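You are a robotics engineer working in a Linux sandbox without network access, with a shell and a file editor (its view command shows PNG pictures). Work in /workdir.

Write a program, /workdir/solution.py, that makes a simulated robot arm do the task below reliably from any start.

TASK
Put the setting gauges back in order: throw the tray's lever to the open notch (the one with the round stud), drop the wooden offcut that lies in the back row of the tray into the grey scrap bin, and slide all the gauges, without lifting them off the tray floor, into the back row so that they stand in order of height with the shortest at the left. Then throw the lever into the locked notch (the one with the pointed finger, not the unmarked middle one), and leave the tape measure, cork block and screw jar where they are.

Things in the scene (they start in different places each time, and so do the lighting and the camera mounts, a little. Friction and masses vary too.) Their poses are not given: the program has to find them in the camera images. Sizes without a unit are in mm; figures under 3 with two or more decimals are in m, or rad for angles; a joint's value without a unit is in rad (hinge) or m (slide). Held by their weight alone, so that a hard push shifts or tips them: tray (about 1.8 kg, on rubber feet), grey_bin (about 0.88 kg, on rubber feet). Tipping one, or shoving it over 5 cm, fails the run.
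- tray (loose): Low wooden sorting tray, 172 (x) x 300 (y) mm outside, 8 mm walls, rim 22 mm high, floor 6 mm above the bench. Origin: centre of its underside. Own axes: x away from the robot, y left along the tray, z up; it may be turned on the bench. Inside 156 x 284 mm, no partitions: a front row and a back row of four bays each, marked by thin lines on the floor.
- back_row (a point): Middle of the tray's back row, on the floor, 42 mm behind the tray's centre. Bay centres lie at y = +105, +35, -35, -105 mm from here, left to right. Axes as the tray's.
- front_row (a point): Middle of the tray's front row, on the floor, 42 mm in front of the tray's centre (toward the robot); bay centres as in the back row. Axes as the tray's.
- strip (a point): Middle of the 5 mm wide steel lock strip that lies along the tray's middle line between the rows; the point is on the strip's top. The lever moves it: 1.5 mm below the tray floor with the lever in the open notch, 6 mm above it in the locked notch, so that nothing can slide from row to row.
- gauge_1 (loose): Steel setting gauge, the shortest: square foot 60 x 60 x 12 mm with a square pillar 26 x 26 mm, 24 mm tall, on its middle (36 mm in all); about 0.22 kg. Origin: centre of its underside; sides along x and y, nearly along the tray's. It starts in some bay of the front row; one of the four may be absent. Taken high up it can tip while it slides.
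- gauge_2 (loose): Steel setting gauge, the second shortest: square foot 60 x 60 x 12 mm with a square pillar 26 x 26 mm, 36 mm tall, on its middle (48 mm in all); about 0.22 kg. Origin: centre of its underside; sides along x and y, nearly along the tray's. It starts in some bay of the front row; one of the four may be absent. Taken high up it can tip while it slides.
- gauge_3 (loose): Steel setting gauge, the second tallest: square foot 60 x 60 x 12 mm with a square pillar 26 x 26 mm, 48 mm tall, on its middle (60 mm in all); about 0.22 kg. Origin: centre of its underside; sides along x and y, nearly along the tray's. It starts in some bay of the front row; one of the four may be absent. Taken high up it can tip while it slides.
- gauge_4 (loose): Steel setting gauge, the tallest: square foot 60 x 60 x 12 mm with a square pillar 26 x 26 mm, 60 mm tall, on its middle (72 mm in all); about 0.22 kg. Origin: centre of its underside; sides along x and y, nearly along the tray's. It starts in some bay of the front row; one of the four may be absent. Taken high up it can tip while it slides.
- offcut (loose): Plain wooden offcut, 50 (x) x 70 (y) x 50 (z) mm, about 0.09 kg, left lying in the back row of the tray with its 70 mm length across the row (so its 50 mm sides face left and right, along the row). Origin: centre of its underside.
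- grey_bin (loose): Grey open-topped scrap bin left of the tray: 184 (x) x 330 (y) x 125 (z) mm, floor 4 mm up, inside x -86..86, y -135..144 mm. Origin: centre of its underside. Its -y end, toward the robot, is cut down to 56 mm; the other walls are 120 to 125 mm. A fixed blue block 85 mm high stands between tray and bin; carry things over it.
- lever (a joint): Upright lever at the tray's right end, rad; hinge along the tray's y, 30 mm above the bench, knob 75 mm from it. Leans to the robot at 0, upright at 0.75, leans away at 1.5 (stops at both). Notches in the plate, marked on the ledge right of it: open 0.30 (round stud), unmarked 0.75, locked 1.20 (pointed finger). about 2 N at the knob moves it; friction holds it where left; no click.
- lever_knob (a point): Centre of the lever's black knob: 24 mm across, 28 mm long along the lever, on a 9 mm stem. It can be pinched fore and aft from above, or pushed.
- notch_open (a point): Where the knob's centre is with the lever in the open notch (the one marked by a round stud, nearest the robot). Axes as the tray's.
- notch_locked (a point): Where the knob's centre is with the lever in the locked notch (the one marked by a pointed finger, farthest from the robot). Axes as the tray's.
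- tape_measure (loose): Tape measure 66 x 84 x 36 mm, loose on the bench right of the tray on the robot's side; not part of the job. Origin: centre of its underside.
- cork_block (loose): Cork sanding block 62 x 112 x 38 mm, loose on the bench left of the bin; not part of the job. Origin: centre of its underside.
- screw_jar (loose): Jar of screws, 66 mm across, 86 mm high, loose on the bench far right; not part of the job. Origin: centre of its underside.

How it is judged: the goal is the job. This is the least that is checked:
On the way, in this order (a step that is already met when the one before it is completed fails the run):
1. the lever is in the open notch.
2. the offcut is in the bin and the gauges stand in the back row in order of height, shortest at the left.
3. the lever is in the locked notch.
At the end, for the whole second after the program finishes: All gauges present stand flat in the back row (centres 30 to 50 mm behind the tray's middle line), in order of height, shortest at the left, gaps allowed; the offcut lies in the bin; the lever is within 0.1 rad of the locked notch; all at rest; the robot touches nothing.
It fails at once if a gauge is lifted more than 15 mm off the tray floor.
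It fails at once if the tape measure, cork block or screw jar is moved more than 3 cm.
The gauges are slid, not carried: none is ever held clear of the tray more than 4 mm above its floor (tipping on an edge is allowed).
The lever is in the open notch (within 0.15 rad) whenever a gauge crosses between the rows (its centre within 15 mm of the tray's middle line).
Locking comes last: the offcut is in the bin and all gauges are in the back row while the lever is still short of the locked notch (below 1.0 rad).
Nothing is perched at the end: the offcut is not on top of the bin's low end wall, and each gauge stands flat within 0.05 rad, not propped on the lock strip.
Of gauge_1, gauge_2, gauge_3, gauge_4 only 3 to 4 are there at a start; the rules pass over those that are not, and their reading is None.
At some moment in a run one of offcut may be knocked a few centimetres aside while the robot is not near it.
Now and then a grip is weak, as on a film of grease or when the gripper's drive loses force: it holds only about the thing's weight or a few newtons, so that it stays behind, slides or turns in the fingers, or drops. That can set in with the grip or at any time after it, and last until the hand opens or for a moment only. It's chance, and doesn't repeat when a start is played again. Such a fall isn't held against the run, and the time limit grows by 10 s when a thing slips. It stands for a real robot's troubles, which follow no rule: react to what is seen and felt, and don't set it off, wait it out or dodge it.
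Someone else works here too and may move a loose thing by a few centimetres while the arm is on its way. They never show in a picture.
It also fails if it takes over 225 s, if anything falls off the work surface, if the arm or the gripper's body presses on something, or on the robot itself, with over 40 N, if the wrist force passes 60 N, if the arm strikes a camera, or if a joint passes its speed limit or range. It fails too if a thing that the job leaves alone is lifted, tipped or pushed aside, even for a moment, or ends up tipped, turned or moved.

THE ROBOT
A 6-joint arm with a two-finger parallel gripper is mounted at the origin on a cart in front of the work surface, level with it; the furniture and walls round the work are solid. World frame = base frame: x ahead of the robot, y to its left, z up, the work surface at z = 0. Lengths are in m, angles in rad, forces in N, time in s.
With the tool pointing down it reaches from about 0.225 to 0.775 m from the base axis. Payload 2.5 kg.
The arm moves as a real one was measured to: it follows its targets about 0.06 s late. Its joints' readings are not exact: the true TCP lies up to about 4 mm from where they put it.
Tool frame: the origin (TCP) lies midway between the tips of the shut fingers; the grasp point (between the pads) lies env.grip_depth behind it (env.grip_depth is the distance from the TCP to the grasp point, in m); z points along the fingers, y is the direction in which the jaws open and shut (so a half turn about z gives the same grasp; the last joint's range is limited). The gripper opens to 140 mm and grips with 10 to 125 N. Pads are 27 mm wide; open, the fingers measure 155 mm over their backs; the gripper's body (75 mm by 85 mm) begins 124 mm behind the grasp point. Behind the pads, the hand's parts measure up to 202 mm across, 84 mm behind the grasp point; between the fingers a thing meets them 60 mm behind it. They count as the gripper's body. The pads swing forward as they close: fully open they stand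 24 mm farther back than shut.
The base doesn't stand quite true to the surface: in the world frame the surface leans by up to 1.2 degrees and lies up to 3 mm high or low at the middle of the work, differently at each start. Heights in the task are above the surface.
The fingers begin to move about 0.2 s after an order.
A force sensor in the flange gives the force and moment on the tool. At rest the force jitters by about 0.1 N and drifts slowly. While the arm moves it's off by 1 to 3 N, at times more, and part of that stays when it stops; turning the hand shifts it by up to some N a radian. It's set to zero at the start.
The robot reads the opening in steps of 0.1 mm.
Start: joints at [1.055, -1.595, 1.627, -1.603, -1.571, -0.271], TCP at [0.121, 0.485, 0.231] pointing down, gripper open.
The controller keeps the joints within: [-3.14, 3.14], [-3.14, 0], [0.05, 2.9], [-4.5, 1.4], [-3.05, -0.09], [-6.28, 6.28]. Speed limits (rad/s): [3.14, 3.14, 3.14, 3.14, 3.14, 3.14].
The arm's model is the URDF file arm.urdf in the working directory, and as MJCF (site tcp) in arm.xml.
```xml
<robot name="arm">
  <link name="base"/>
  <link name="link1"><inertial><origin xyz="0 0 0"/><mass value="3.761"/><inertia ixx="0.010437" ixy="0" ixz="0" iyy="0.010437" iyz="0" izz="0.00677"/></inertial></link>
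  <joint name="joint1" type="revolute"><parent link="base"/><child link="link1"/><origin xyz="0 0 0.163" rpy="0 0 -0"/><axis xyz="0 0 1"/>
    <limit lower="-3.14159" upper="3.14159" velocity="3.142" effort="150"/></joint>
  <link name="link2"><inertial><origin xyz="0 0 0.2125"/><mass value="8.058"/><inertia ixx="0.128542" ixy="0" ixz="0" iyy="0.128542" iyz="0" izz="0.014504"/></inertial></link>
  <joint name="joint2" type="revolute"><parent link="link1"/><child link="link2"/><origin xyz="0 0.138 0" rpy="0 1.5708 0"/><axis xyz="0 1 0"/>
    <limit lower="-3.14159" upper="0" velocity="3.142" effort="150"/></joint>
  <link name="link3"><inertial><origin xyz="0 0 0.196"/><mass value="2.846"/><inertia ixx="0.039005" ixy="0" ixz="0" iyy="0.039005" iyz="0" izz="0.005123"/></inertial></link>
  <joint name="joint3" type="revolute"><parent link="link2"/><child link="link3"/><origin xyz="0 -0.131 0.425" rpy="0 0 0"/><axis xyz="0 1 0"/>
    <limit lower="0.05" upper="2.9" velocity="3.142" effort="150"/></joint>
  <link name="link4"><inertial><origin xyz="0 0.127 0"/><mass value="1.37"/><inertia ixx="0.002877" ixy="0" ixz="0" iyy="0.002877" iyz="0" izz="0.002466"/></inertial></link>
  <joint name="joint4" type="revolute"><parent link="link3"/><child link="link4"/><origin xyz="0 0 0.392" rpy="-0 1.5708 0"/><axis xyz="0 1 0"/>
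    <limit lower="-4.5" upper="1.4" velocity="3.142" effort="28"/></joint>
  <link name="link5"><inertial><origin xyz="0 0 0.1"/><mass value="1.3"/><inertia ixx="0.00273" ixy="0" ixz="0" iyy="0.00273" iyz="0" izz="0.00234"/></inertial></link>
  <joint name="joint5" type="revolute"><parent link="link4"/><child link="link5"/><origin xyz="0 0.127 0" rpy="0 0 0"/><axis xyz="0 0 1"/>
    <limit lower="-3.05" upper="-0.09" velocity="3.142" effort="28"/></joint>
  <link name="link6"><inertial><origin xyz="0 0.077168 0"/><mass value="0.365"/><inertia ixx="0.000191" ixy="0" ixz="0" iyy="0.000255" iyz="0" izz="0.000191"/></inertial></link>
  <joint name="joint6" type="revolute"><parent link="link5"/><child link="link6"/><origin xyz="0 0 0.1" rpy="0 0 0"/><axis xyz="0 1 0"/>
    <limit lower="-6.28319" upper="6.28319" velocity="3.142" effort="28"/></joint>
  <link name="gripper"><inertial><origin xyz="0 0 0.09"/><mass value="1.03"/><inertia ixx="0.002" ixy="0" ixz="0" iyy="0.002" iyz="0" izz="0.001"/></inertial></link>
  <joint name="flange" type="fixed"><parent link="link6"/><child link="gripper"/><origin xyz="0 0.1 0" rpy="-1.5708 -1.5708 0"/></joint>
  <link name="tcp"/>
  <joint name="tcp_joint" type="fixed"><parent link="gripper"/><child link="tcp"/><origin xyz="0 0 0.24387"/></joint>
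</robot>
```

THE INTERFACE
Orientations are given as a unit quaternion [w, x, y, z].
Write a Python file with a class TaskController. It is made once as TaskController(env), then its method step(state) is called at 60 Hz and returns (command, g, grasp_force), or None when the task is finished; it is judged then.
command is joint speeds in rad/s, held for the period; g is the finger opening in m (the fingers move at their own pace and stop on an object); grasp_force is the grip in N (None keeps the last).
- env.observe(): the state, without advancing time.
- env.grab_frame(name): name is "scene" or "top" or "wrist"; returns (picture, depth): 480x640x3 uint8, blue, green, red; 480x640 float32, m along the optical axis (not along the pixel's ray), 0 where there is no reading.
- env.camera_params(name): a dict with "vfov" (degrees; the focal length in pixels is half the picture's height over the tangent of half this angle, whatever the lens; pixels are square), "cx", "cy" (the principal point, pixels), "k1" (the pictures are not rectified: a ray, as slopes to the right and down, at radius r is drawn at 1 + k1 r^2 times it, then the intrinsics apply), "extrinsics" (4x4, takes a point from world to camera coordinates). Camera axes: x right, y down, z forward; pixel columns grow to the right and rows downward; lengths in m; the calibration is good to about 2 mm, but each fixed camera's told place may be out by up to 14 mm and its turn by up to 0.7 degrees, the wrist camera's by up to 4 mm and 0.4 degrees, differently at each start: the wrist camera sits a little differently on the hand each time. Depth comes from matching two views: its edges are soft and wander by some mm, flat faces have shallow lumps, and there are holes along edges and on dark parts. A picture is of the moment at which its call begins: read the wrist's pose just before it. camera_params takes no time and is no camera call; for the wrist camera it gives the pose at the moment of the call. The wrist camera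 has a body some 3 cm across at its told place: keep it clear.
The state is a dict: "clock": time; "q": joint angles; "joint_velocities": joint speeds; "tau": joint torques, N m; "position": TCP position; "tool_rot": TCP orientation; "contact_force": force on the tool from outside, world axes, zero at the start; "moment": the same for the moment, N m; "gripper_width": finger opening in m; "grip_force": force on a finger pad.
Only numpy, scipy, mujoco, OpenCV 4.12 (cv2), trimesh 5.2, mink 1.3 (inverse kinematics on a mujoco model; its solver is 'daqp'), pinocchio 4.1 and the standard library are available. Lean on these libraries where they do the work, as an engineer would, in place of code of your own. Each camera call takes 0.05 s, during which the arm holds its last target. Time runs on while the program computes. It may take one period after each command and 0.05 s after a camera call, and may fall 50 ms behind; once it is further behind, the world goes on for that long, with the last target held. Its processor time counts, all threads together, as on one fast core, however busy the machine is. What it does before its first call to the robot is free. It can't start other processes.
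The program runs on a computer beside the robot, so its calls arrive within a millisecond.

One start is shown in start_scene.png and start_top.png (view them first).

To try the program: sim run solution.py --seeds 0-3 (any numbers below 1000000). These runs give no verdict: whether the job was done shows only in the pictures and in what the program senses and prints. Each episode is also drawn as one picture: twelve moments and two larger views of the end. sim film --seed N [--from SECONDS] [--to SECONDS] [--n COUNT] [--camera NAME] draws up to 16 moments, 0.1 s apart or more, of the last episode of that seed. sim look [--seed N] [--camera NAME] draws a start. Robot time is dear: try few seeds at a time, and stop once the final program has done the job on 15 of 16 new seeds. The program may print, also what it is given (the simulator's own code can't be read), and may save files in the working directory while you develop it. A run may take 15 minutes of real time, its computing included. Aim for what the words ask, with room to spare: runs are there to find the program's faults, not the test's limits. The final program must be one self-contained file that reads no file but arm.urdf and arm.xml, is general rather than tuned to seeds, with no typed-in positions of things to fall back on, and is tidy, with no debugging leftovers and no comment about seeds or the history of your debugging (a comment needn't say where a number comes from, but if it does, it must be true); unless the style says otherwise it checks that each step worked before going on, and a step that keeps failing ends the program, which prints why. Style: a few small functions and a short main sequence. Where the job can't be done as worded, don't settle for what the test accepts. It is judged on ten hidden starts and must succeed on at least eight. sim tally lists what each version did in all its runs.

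View /workdir/start_scene.png

View /workdir/start_top.png

```bash
cd /workdir; ls -la; cat arm.xml; sim --help; nproc
```

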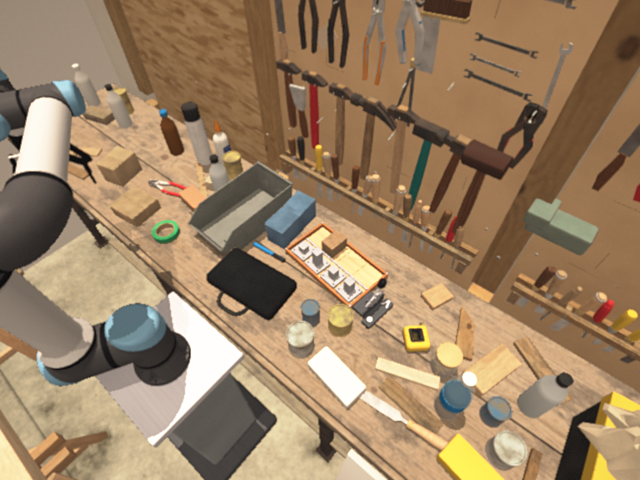

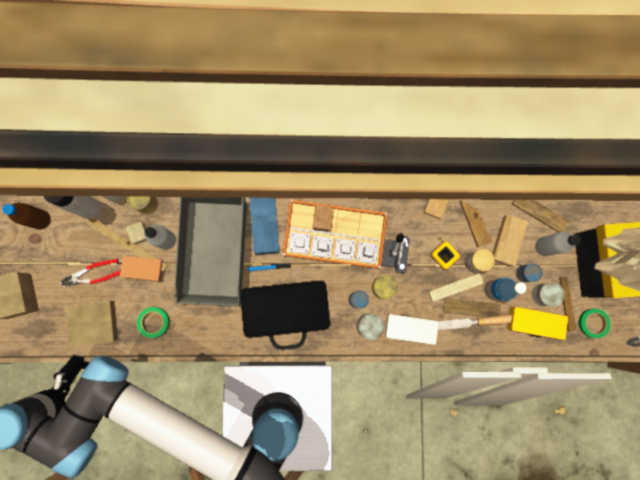

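```text
total 856
drwxr-xr-x  3 agent agent   4096 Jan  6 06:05 .
drwxr-xr-x 23 root  root    4096 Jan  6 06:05 ..
-rw-r--r--  1 agent agent   2854 Jan  1  1970 arm.urdf
-rw-r--r--  1 agent agent   1910 Jan  1  1970 arm.xml
drwxr-xr-x  2 agent agent   4096 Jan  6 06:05 pics
-rw-r--r--  1 agent agent 478833 Jan  1  1970 start_scene.png
-rw-r--r--  1 agent agent 374265 Jan  1  1970 start_top.png
<mujoco model="arm">
  <compiler angle="radian" eulerseq="XYZ"/>
  <worldbody>
    <body name="link1" pos="0 0 0.163" euler="0 0 -0">
      <joint name="joint1" axis="0 0 1" range="-3.14159 3.14159" armature="2.92"/>
      <inertial pos="0 0 0" mass="3.761" fullinertia="0.010437 0.010437 0.00677 0 0 0"/>
      <body name="link2" pos="0 0.138 0" euler="0 1.5708 0">
        <joint name="joint2" axis="0 1 0" range="-3.14159 0" armature="2.93"/>
        <inertial pos="0 0 0.2125" mass="8.058" fullinertia="0.128542 0.128542 0.014504 0 0 0"/>
        <body name="link3" pos="0 -0.131 0.425" euler="0 0 0">
          <joint name="joint3" axis="0 1 0" range="0.05 2.9" armature="2.59"/>
          <inertial pos="0 0 0.196" mass="2.846" fullinertia="0.039005 0.039005 0.005123 0 0 0"/>
          <body name="link4" pos="0 0 0.392" euler="-0 1.5708 0">
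            <joint name="joint4" axis="0 1 0" range="-4.5 1.4" armature="0.304"/>
            <inertial pos="0 0.127 0" mass="1.37" fullinertia="0.002877 0.002877 0.002466 0 0 0"/>
            <body name="link5" pos="0 0.127 0" euler="0 0 0">
              <joint name="joint5" axis="0 0 1" range="-3.05 -0.09" armature="0.299"/>
              <inertial pos="0 0 0.1" mass="1.3" fullinertia="0.00273 0.00273 0.00234 0 0 0"/>
              <body name="link6" pos="0 0 0.1" euler="0 0 0">
                <joint name="joint6" axis="0 1 0" range="-6.28319 6.28319" armature="0.292"/>
                <inertial pos="0 0.077168 0" mass="0.365" fullinertia="0.000191 0.000255 0.000191 0 0 0"/>
                <body name="gripper" pos="0 0.1 0" euler="-1.5708 -1.5708 0">
                  <inertial pos="0 0 0.090" mass="1.03" diaginertia="0.002 0.002 0.001"/>
                  <site name="tcp" pos="0 0 0.24387"/>
                </body>
              </body>
            </body>
          </body>
        </body>
      </body>
    </body>
  </worldbody>
</mujoco>usage: sim [-h] {run,look,film,tally} ...

positional arguments:
  {run,look,film,tally}

options:
  -h, --help            show this help message and exit
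4
```

```bash
cd /workdir; sim run --help; sim look --help; sim film --help; ls pics; sim look --seed 1; sim look --seed 2 --camera top; sim look --seed 2 --camera wrist; ls pics
```

```text
usage: sim run [-h] [--seeds SEEDS] [--film] program

positional arguments:
  program

options:
  -h, --help     show this help message and exit
  --seeds SEEDS
  --film
usage: sim look [-h] [--seed SEED] [--camera CAMERA]

options:
  -h, --help       show this help message and exit
  --seed SEED
  --camera CAMERA
usage: sim film [-h] [--seed SEED] [--from START] [--to STOP] [--n N]
                [--camera CAMERA]

options:
  -h, --help       show this help message and exit
  --seed SEED
  --from START
  --to STOP
  --n N
  --camera CAMERA
picture: /workdir/pics/look_1.png
picture: /workdir/pics/look_2.png
picture: /workdir/pics/look_3.png
look_1.png
look_2.png
look_3.png
```

View /workdir/pics/look_1.png

View /workdir/pics/look_2.png

View /workdir/pics/look_3.png

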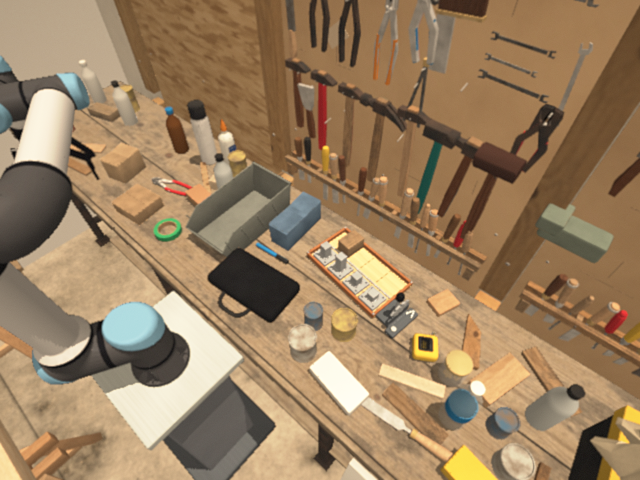

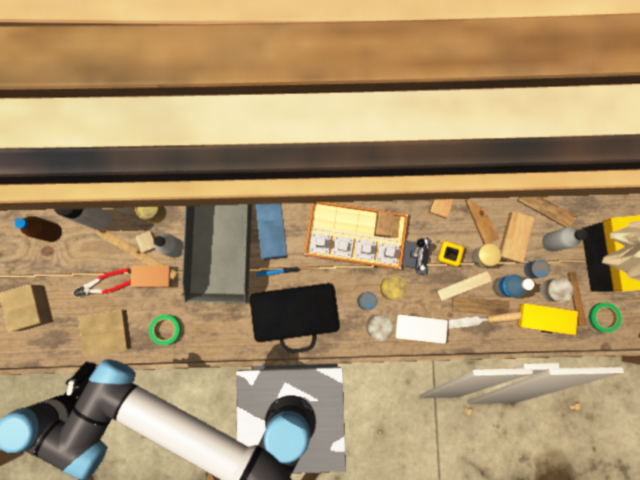

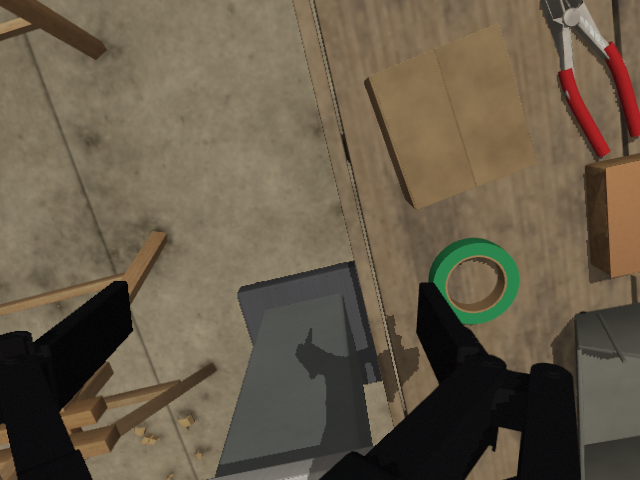

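```bash
cd /workdir; mkdir -p dev; cat > dev/probe0.py <<'E'
import numpy as np, pickle, time
class TaskController:
    def __init__(s, env):
        s.env=env
        d={}
        st=env.observe(); print(st, env.grip_depth)
        for n in ['scene','top','wrist']:
            p=env.camera_params(n); print(n,p)
            d[n]=(env.grab_frame(n),p)
        d['st']=st
        pickle.dump(d,open('/workdir/dev/p0_%d.pkl'%(int(abs(d['top'][1]['extrinsics'][0][3])*1e6)),'wb'))
    def step(s,st): return None
E
sim run dev/probe0.py --seeds 0-3; ls dev
```

```text
seed 0: ran (1.45 s)
  peaks (forces smoothed over 0.04 s; joint_speed as a share of its limit): {'wrist_N': 0.02, 'joint_speed': 0.0}
  printed:
    {'clock': 0.0, 'q': array([ 1.054692, -1.5945  ,  1.627224, -1.6035  , -1.5708  , -0.271332]), 'joint_velocities': array([ 0.00107275, -0.00072773, -0.00255413, -0.00026961, -0.00230883,
           -0.00016323]), 'tau': array([ 2.44509562e-02, -2.30276968e+01, -2.36867404e+01, -2.63437363e+00,
           -2.28049569e-02,  4.41208101e-03]), 'position': array([0.12117662, 0.48509425, 0.23118706]), 'tool_rot': array([ 5.57730775e-06,  7.88141943e-01,  6.15493524e-01, -8.69260576e-06]), 'contact_force': array([0., 0., 0.]), 'moment': array([-3.85822210e-05, -5.42864176e-04,  3.28384186e-04]), 'grip_force': 0.0, 'gripper_width': 0.139954} 0.0188
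    scene {'vfov': 63.846948526152104, 'cx': 319.6511436417781, 'cy': 237.52128778650624, 'k1': -0.014646725765061264, 'extrinsics': array([[ 0.64544922, -0.76287527, -0.0376382 , -0.41417804],
           [-0.60002933, -0.47594589, -0.64299324,  0.30984377],
           [ 0.47260989,  0.43760351, -0.76494644,  1.05940345],
           [ 0.        ,  0.        ,  0.        ,  1.        ]])}
    top {'vfov': 46.402072799853535, 'cx': 318.3059337969633, 'cy': 242.90433398483046, 'k1': 0.03518516162751662, 'extrinsics': array([[-2.93663054e-03, -9.99912447e-01,  1.29024726e-02,
            -8.36582876e-02],
           [-9.93687720e-01,  1.47092674e-03, -1.12171969e-01,
             5.49724338e-01],
           [ 1.12143169e-01, -1.31504362e-02, -9.93605040e-01,
             1.65500200e+00],
           [ 0.00000000e+00,  0.00000000e+00,  0.00000000e+00,
             1.00000000e+00]])}
    wrist {'vfov': 56.77959583592954, 'cx': 321.7001509833858, 'cy': 237.57160749454803, 'k1': -0.024819681582255157, 'extrinsics': array([[ 9.70126294e-01, -2.42599859e-01,  5.30811273e-04,
            -2.49897659e-02],
           [-2.35036966e-01, -9.39336655e-01,  2.49808474e-01,
             4.51171824e-01],
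           [-6.01048901e-02, -2.42470530e-01, -9.68295123e-01,
             5.87244479e-01],
           [ 0.00000000e+00,  0.00000000e+00,  0.00000000e+00,
             1.00000000e+00]])}
seed 1: ran (1.45 s)
  peaks (forces smoothed over 0.04 s; joint_speed as a share of its limit): {'wrist_N': 0.02, 'joint_speed': 0.0}
  printed:
    {'clock': 0.0, 'q': array([ 1.054704, -1.594488,  1.6272  , -1.603512, -1.5708  , -0.271296]), 'joint_velocities': array([-0.00039769,  0.00065013, -0.00172725, -0.00021007,  0.00259369,
            0.00155539]), 'tau': array([-4.64447430e-01, -2.22399614e+01, -2.37269862e+01, -2.66823654e+00,
           -2.62337937e-02,  1.02934557e-02]), 'position': array([0.12117747, 0.48510745, 0.23119428]), 'tool_rot': array([9.96349481e-07, 7.88149329e-01, 6.15484066e-01, 2.39864661e-06]), 'contact_force': array([0., 0., 0.]), 'moment': array([0.0062921 , 0.00419449, 0.00237093]), 'grip_force': 0.0, 'gripper_width': 0.139954} 0.0188
    scene {'vfov': 63.846948526152104, 'cx': 319.6511436417781, 'cy': 237.52128778650624, 'k1': -0.014646725765061264, 'extrinsics': array([[ 0.65784346, -0.75300376, -0.01507729, -0.42842885],
           [-0.58572924, -0.49891854, -0.63874999,  0.33397633],
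           [ 0.4734588 ,  0.42902871, -0.76926662,  1.03304321],
           [ 0.        ,  0.        ,  0.        ,  1.        ]])}
    top {'vfov': 46.402072799853535, 'cx': 318.3059337969633, 'cy': 242.90433398483046, 'k1': 0.03518516162751662, 'extrinsics': array([[-0.01852102, -0.999586  ,  0.0220184 , -0.07982861],
           [-0.99685425,  0.01676408, -0.07746329,  0.50875344],
           [ 0.0770621 , -0.02338383, -0.99675204,  1.65988665],
           [ 0.        ,  0.        ,  0.        ,  1.        ]])}
    wrist {'vfov': 56.77959583592954, 'cx': 321.7001509833858, 'cy': 237.57160749454803, 'k1': -0.024819681582255157, 'extrinsics': array([[ 9.70126302e-01, -2.42599827e-01,  5.30854695e-04,
            -2.49933112e-02],
           [-2.35036929e-01, -9.39336593e-01,  2.49808741e-01,
             4.51171777e-01],
           [-6.01049061e-02, -2.42470801e-01, -9.68295054e-01,
             5.87242605e-01],
           [ 0.00000000e+00,  0.00000000e+00,  0.00000000e+00,
             1.00000000e+00]])}
seed 2: ran (1.45 s)
  peaks (forces smoothed over 0.04 s; joint_speed as a share of its limit): {'wrist_N': 0.02, 'joint_speed': 0.0}
  printed:
    {'clock': 0.0, 'q': array([ 1.054716, -1.594488,  1.627212, -1.6035  , -1.570812, -0.271284]), 'joint_velocities': array([-0.00048565, -0.00087938,  0.00064555,  0.00147548,  0.00071231,
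           -0.00167134]), 'tau': array([ 1.41285041e-01, -2.32353439e+01, -2.36747684e+01, -2.62632178e+00,
           -1.79593088e-02, -7.98740966e-03]), 'position': array([0.12117109, 0.48509956, 0.23118718]), 'tool_rot': array([ 1.11231524e-05,  7.88149329e-01,  6.15484066e-01, -6.40175498e-06]), 'contact_force': array([0., 0., 0.]), 'moment': array([-9.65909427e-05,  9.14105315e-04,  6.89320832e-04]), 'grip_force': 0.0, 'gripper_width': 0.139954} 0.0188
    scene {'vfov': 63.846948526152104, 'cx': 319.6511436417781, 'cy': 237.52128778650624, 'k1': -0.014646725765061264, 'extrinsics': array([[ 0.66152993, -0.74982967, -0.01155935, -0.42123839],
           [-0.57445542, -0.4967789 , -0.65054722,  0.2966833 ],
           [ 0.48205717,  0.43699679, -0.75937783,  1.05299912],
           [ 0.        ,  0.        ,  0.        ,  1.        ]])}
    top {'vfov': 46.402072799853535, 'cx': 318.3059337969633, 'cy': 242.90433398483046, 'k1': 0.03518516162751662, 'extrinsics': array([[-3.06325330e-02, -9.99530526e-01,  6.12446930e-04,
            -7.74280384e-02],
           [-9.92556566e-01,  3.03465349e-02, -1.17942996e-01,
             5.41058181e-01],
           [ 1.17869039e-01, -4.22078094e-03, -9.93020178e-01,
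             1.67781349e+00],
           [ 0.00000000e+00,  0.00000000e+00,  0.00000000e+00,
             1.00000000e+00]])}
    wrist {'vfov': 56.77959583592954, 'cx': 321.7001509833858, 'cy': 237.57160749454803, 'k1': -0.024819681582255157, 'extrinsics': array([[ 9.70126354e-01, -2.42599620e-01,  5.30669800e-04,
            -2.49989810e-02],
           [-2.35036691e-01, -9.39336682e-01,  2.49808631e-01,
             4.51175810e-01],
           [-6.01050014e-02, -2.42470664e-01, -9.68295082e-01,
             5.87242129e-01],
           [ 0.00000000e+00,  0.00000000e+00,  0.00000000e+00,
             1.00000000e+00]])}
seed 3: ran (1.45 s)
  peaks (forces smoothed over 0.04 s; joint_speed as a share of its limit): {'wrist_N': 0.02, 'joint_speed': 0.0}
  printed:
    {'clock': 0.0, 'q': array([ 1.054704, -1.5945  ,  1.6272  , -1.6035  , -1.570776, -0.271296]), 'joint_velocities': array([-0.00113049,  0.00096909,  0.0005644 ,  0.00109959, -0.00044041,
           -0.00112818]), 'tau': array([ 5.56788983e-01, -2.32870318e+01, -2.36719945e+01, -2.61164990e+00,
            2.18856082e-02, -1.60113181e-03]), 'position': array([0.12116785, 0.48510722, 0.23119886]), 'tool_rot': array([-1.00947690e-05,  7.88149329e-01,  6.15484066e-01, -2.18252028e-06]), 'contact_force': array([0., 0., 0.]), 'moment': array([-0.00495342,  0.00077584,  0.00377612]), 'grip_force': 0.0, 'gripper_width': 0.139954} 0.0188
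    scene {'vfov': 63.846948526152104, 'cx': 319.6511436417781, 'cy': 237.52128778650624, 'k1': -0.014646725765061264, 'extrinsics': array([[ 0.69180278, -0.72144304,  0.03047722, -0.42472391],
           [-0.53036683, -0.53631338, -0.65656605,  0.28835868],
           [ 0.49002035,  0.43805011, -0.75365254,  1.03944815],
           [ 0.        ,  0.        ,  0.        ,  1.        ]])}
    top {'vfov': 46.402072799853535, 'cx': 318.3059337969633, 'cy': 242.90433398483046, 'k1': 0.03518516162751662, 'extrinsics': array([[-0.01247989, -0.99974624,  0.0187541 , -0.10072769],
           [-0.99280104,  0.01015444, -0.11934396,  0.52658946],
           [ 0.11912324, -0.02010848, -0.99267583,  1.66561854],
           [ 0.        ,  0.        ,  0.        ,  1.        ]])}
    wrist {'vfov': 56.77959583592954, 'cx': 321.7001509833858, 'cy': 237.57160749454803, 'k1': -0.024819681582255157, 'extrinsics': array([[ 9.70126265e-01, -2.42599976e-01,  5.30880540e-04,
            -2.49924292e-02],
           [-2.35037095e-01, -9.39336617e-01,  2.49808494e-01,
             4.51172331e-01],
           [-6.01048591e-02, -2.42470558e-01, -9.68295117e-01,
             5.87243289e-01],
           [ 0.00000000e+00,  0.00000000e+00,  0.00000000e+00,
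             1.00000000e+00]])}
4 run
p0_100727.pkl
p0_77428.pkl
p0_79828.pkl
p0_83658.pkl
probe0.py
```

```bash
cd /workdir; cat > dev/u.py <<'E'
import numpy as np, cv2, pickle
from scipy.spatial.transform import Rotation as Ro
def cloud(depth,p):
    f=240/np.tan(np.radians(p['vfov'])/2)
    v,u=np.mgrid[:480,:640]
    x=(u-p['cx'])/f;y=(v-p['cy'])/f
    a,b=x.copy(),y.copy()
    for _ in range(5):
        s=1+p['k1']*(a*a+b*b);a=x/s;b=y/s
    P=np.dstack([a*depth,b*depth,depth])
    T=np.linalg.inv(p['extrinsics'])
    return P@T[:3,:3].T+T[:3,3]
def hmap(P,img,ok,xr,yr,res):
    P=P[ok];c=img[ok]
    H=int((xr[1]-xr[0])/res);W=int((yr[1]-yr[0])/res)
    r=((xr[1]-P[:,0])/res).astype(int);q=((yr[1]-P[:,1])/res).astype(int)
    m=(r>=0)&(r<H)&(q>=0)&(q<W)
    o=np.argsort(P[m,2]);r=r[m][o];q=q[m][o]
    Z=np.full((H,W),np.nan);C=np.zeros((H,W,3),np.uint8)
    Z[r,q]=P[m,2][o];C[r,q]=c[m][o]
    return Z,C
def col(Z,a,b):
    im=cv2.applyColorMap((np.clip((np.nan_to_num(Z)-a)/(b-a),0,1)*255).astype(np.uint8),cv2.COLORMAP_TURBO)
    im[np.isnan(Z)]=0
    return im
E
cat > dev/v0.py <<'E'
from u import *
import glob
rows=[]
for f in sorted(glob.glob('p0_*')):
    d=pickle.load(open(f,'rb'))
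    (im,de),p=d['top']; P=cloud(de,p)
    Z=P[...,2].copy();Z[de==0]=np.nan
    rows.append(np.hstack([cv2.resize(x[170:330,150:470],None,fx=2.5,fy=2.5,interpolation=cv2.INTER_NEAREST) for x in (im,col(Z,-.02,.14))]))
    print(np.linalg.inv(p['extrinsics'])[:3,3],np.linalg.inv(d['scene'][1]['extrinsics'])[:3,3])
cv2.imwrite('a.png',np.vstack(rows))
st=d['st'];T=np.eye(4);T[:3,:3]=Ro.from_quat(st['tool_rot'],scalar_first=True).as_matrix();T[:3,3]=st['position']
print(np.linalg.inv(T)@np.linalg.inv(d['wrist'][1]['extrinsics']), T)
(im,de),p=d['scene']; P=cloud(de,p)
Z,C=hmap(P,im,de>0,(0,1.2),(-.7,.8),.005)
import matplotlib; matplotlib.use('Agg')
E
cd dev; python v0.py
```

View /workdir/dev/a.png

```text
[ 0.32312762 -0.07255628  1.71815359] [-0.06258968 -0.60709387  0.98565367]
[ 0.33689677 -0.08672925  1.7299641 ] [-0.05851264 -0.62862828  0.98776144]
[ 0.37776018 -0.04950983  1.69566281] [-0.01164458 -0.59918675  1.00155349]
[ 0.36041148 -0.06269557  1.70716139] [-0.0474383  -0.63209599  0.99402543]
[[-2.72593491e-04 -9.68300325e-01 -2.49788725e-01  8.35546092e-02]
 [ 9.99999821e-01 -3.97018481e-04  4.47737112e-04  2.48972714e-02]
 [-5.32714731e-04 -2.49788558e-01  9.68300259e-01 -2.24747392e-01]
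 [ 0.00000000e+00  0.00000000e+00  0.00000000e+00  1.00000000e+00]] [[ 2.42335444e-01  9.70192523e-01 -6.83642078e-06  1.21176624e-01]
 [ 9.70192523e-01 -2.42335444e-01 -1.94919054e-05  4.85094252e-01]
 [-2.05676080e-05 -1.90906477e-06 -1.00000000e+00  2.31187058e-01]
 [ 0.00000000e+00  0.00000000e+00  0.00000000e+00  1.00000000e+00]]
Traceback (most recent call last):
  File "/workdir/dev/v0.py", line 15, in <module>
    import matplotlib; matplotlib.use('Agg')
    ^^^^^^^^^^^^^^^^^
ModuleNotFoundError: No module named 'matplotlib'
```

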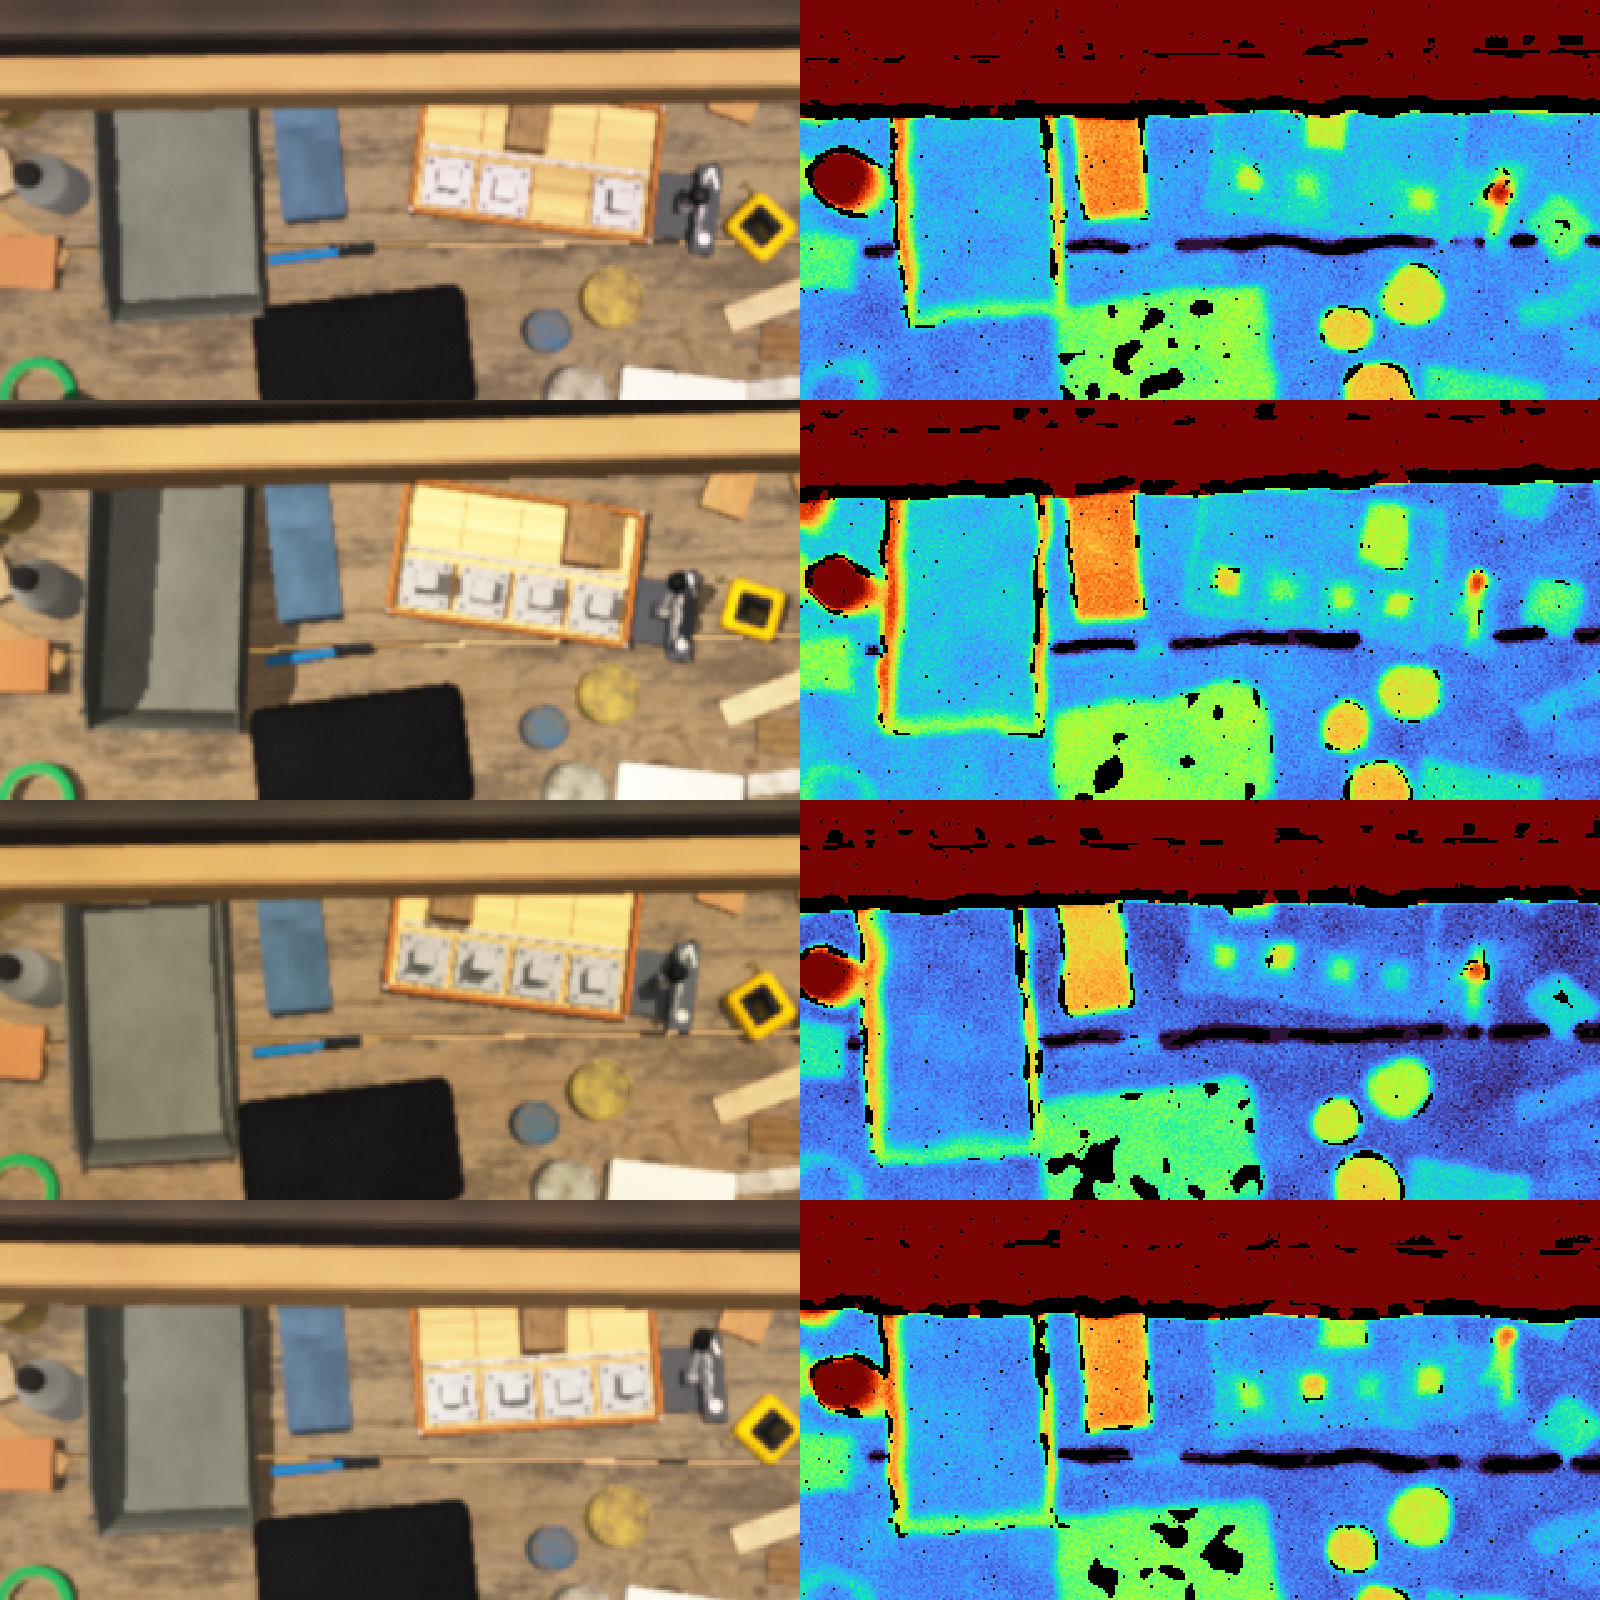

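```bash
cd /workdir/dev; cat > v1.py <<'E'
from u import *
import glob
d=pickle.load(open('p0_77428.pkl','rb'))
(im,de),p=d['scene']; P=cloud(de,p)
(im2,de2),p2=d['top']; P2=cloud(de2,p2)
PP=np.vstack([P[de>0],P2[de2>0]]);C=np.vstack([im[de>0],im2[de2>0]])
m=PP[:,2]<.6
Z,Cc=hmap(PP,C,m,(0,1.0),(-.7,.8),.005)
a=np.hstack([cv2.resize(x,None,fx=2.6,fy=2.6,interpolation=0) for x in (Cc,col(Z,0,.3))])
for x in np.arange(0,1,.1): cv2.putText(a,'%.1f'%x,(0,int((1-x)/.005*2.6)),0,.4,(255,255,255))
for y in np.arange(-.6,.8,.1): cv2.putText(a,'|%.1f'%y,(int((.8-y)/.005*2.6),12),0,.4,(255,255,255))
s=np.zeros((800,a.shape[1],3),np.uint8)
m=(abs(PP[:,1])<.4)&(PP[:,2]>-.05)&(PP[:,2]<1.5)&(PP[:,0]>0)&(PP[:,0]<1.2)
s[((1.5-PP[m,2])*500).astype(int),(PP[m,0]*1000).astype(int)]=C[m]
for x in np.arange(0,1.2,.1): cv2.putText(s,'|%.1f'%x,(int(x*1000),795),0,.4,(255,255,255))
for z in np.arange(0,1.5,.1): cv2.putText(s,'_%.1f'%z,(1210,int((1.5-z)*500)),0,.4,(255,255,255))
cv2.imwrite('a.png',np.vstack([a,s]))
E
python v1.py
```

View /workdir/dev/a.png

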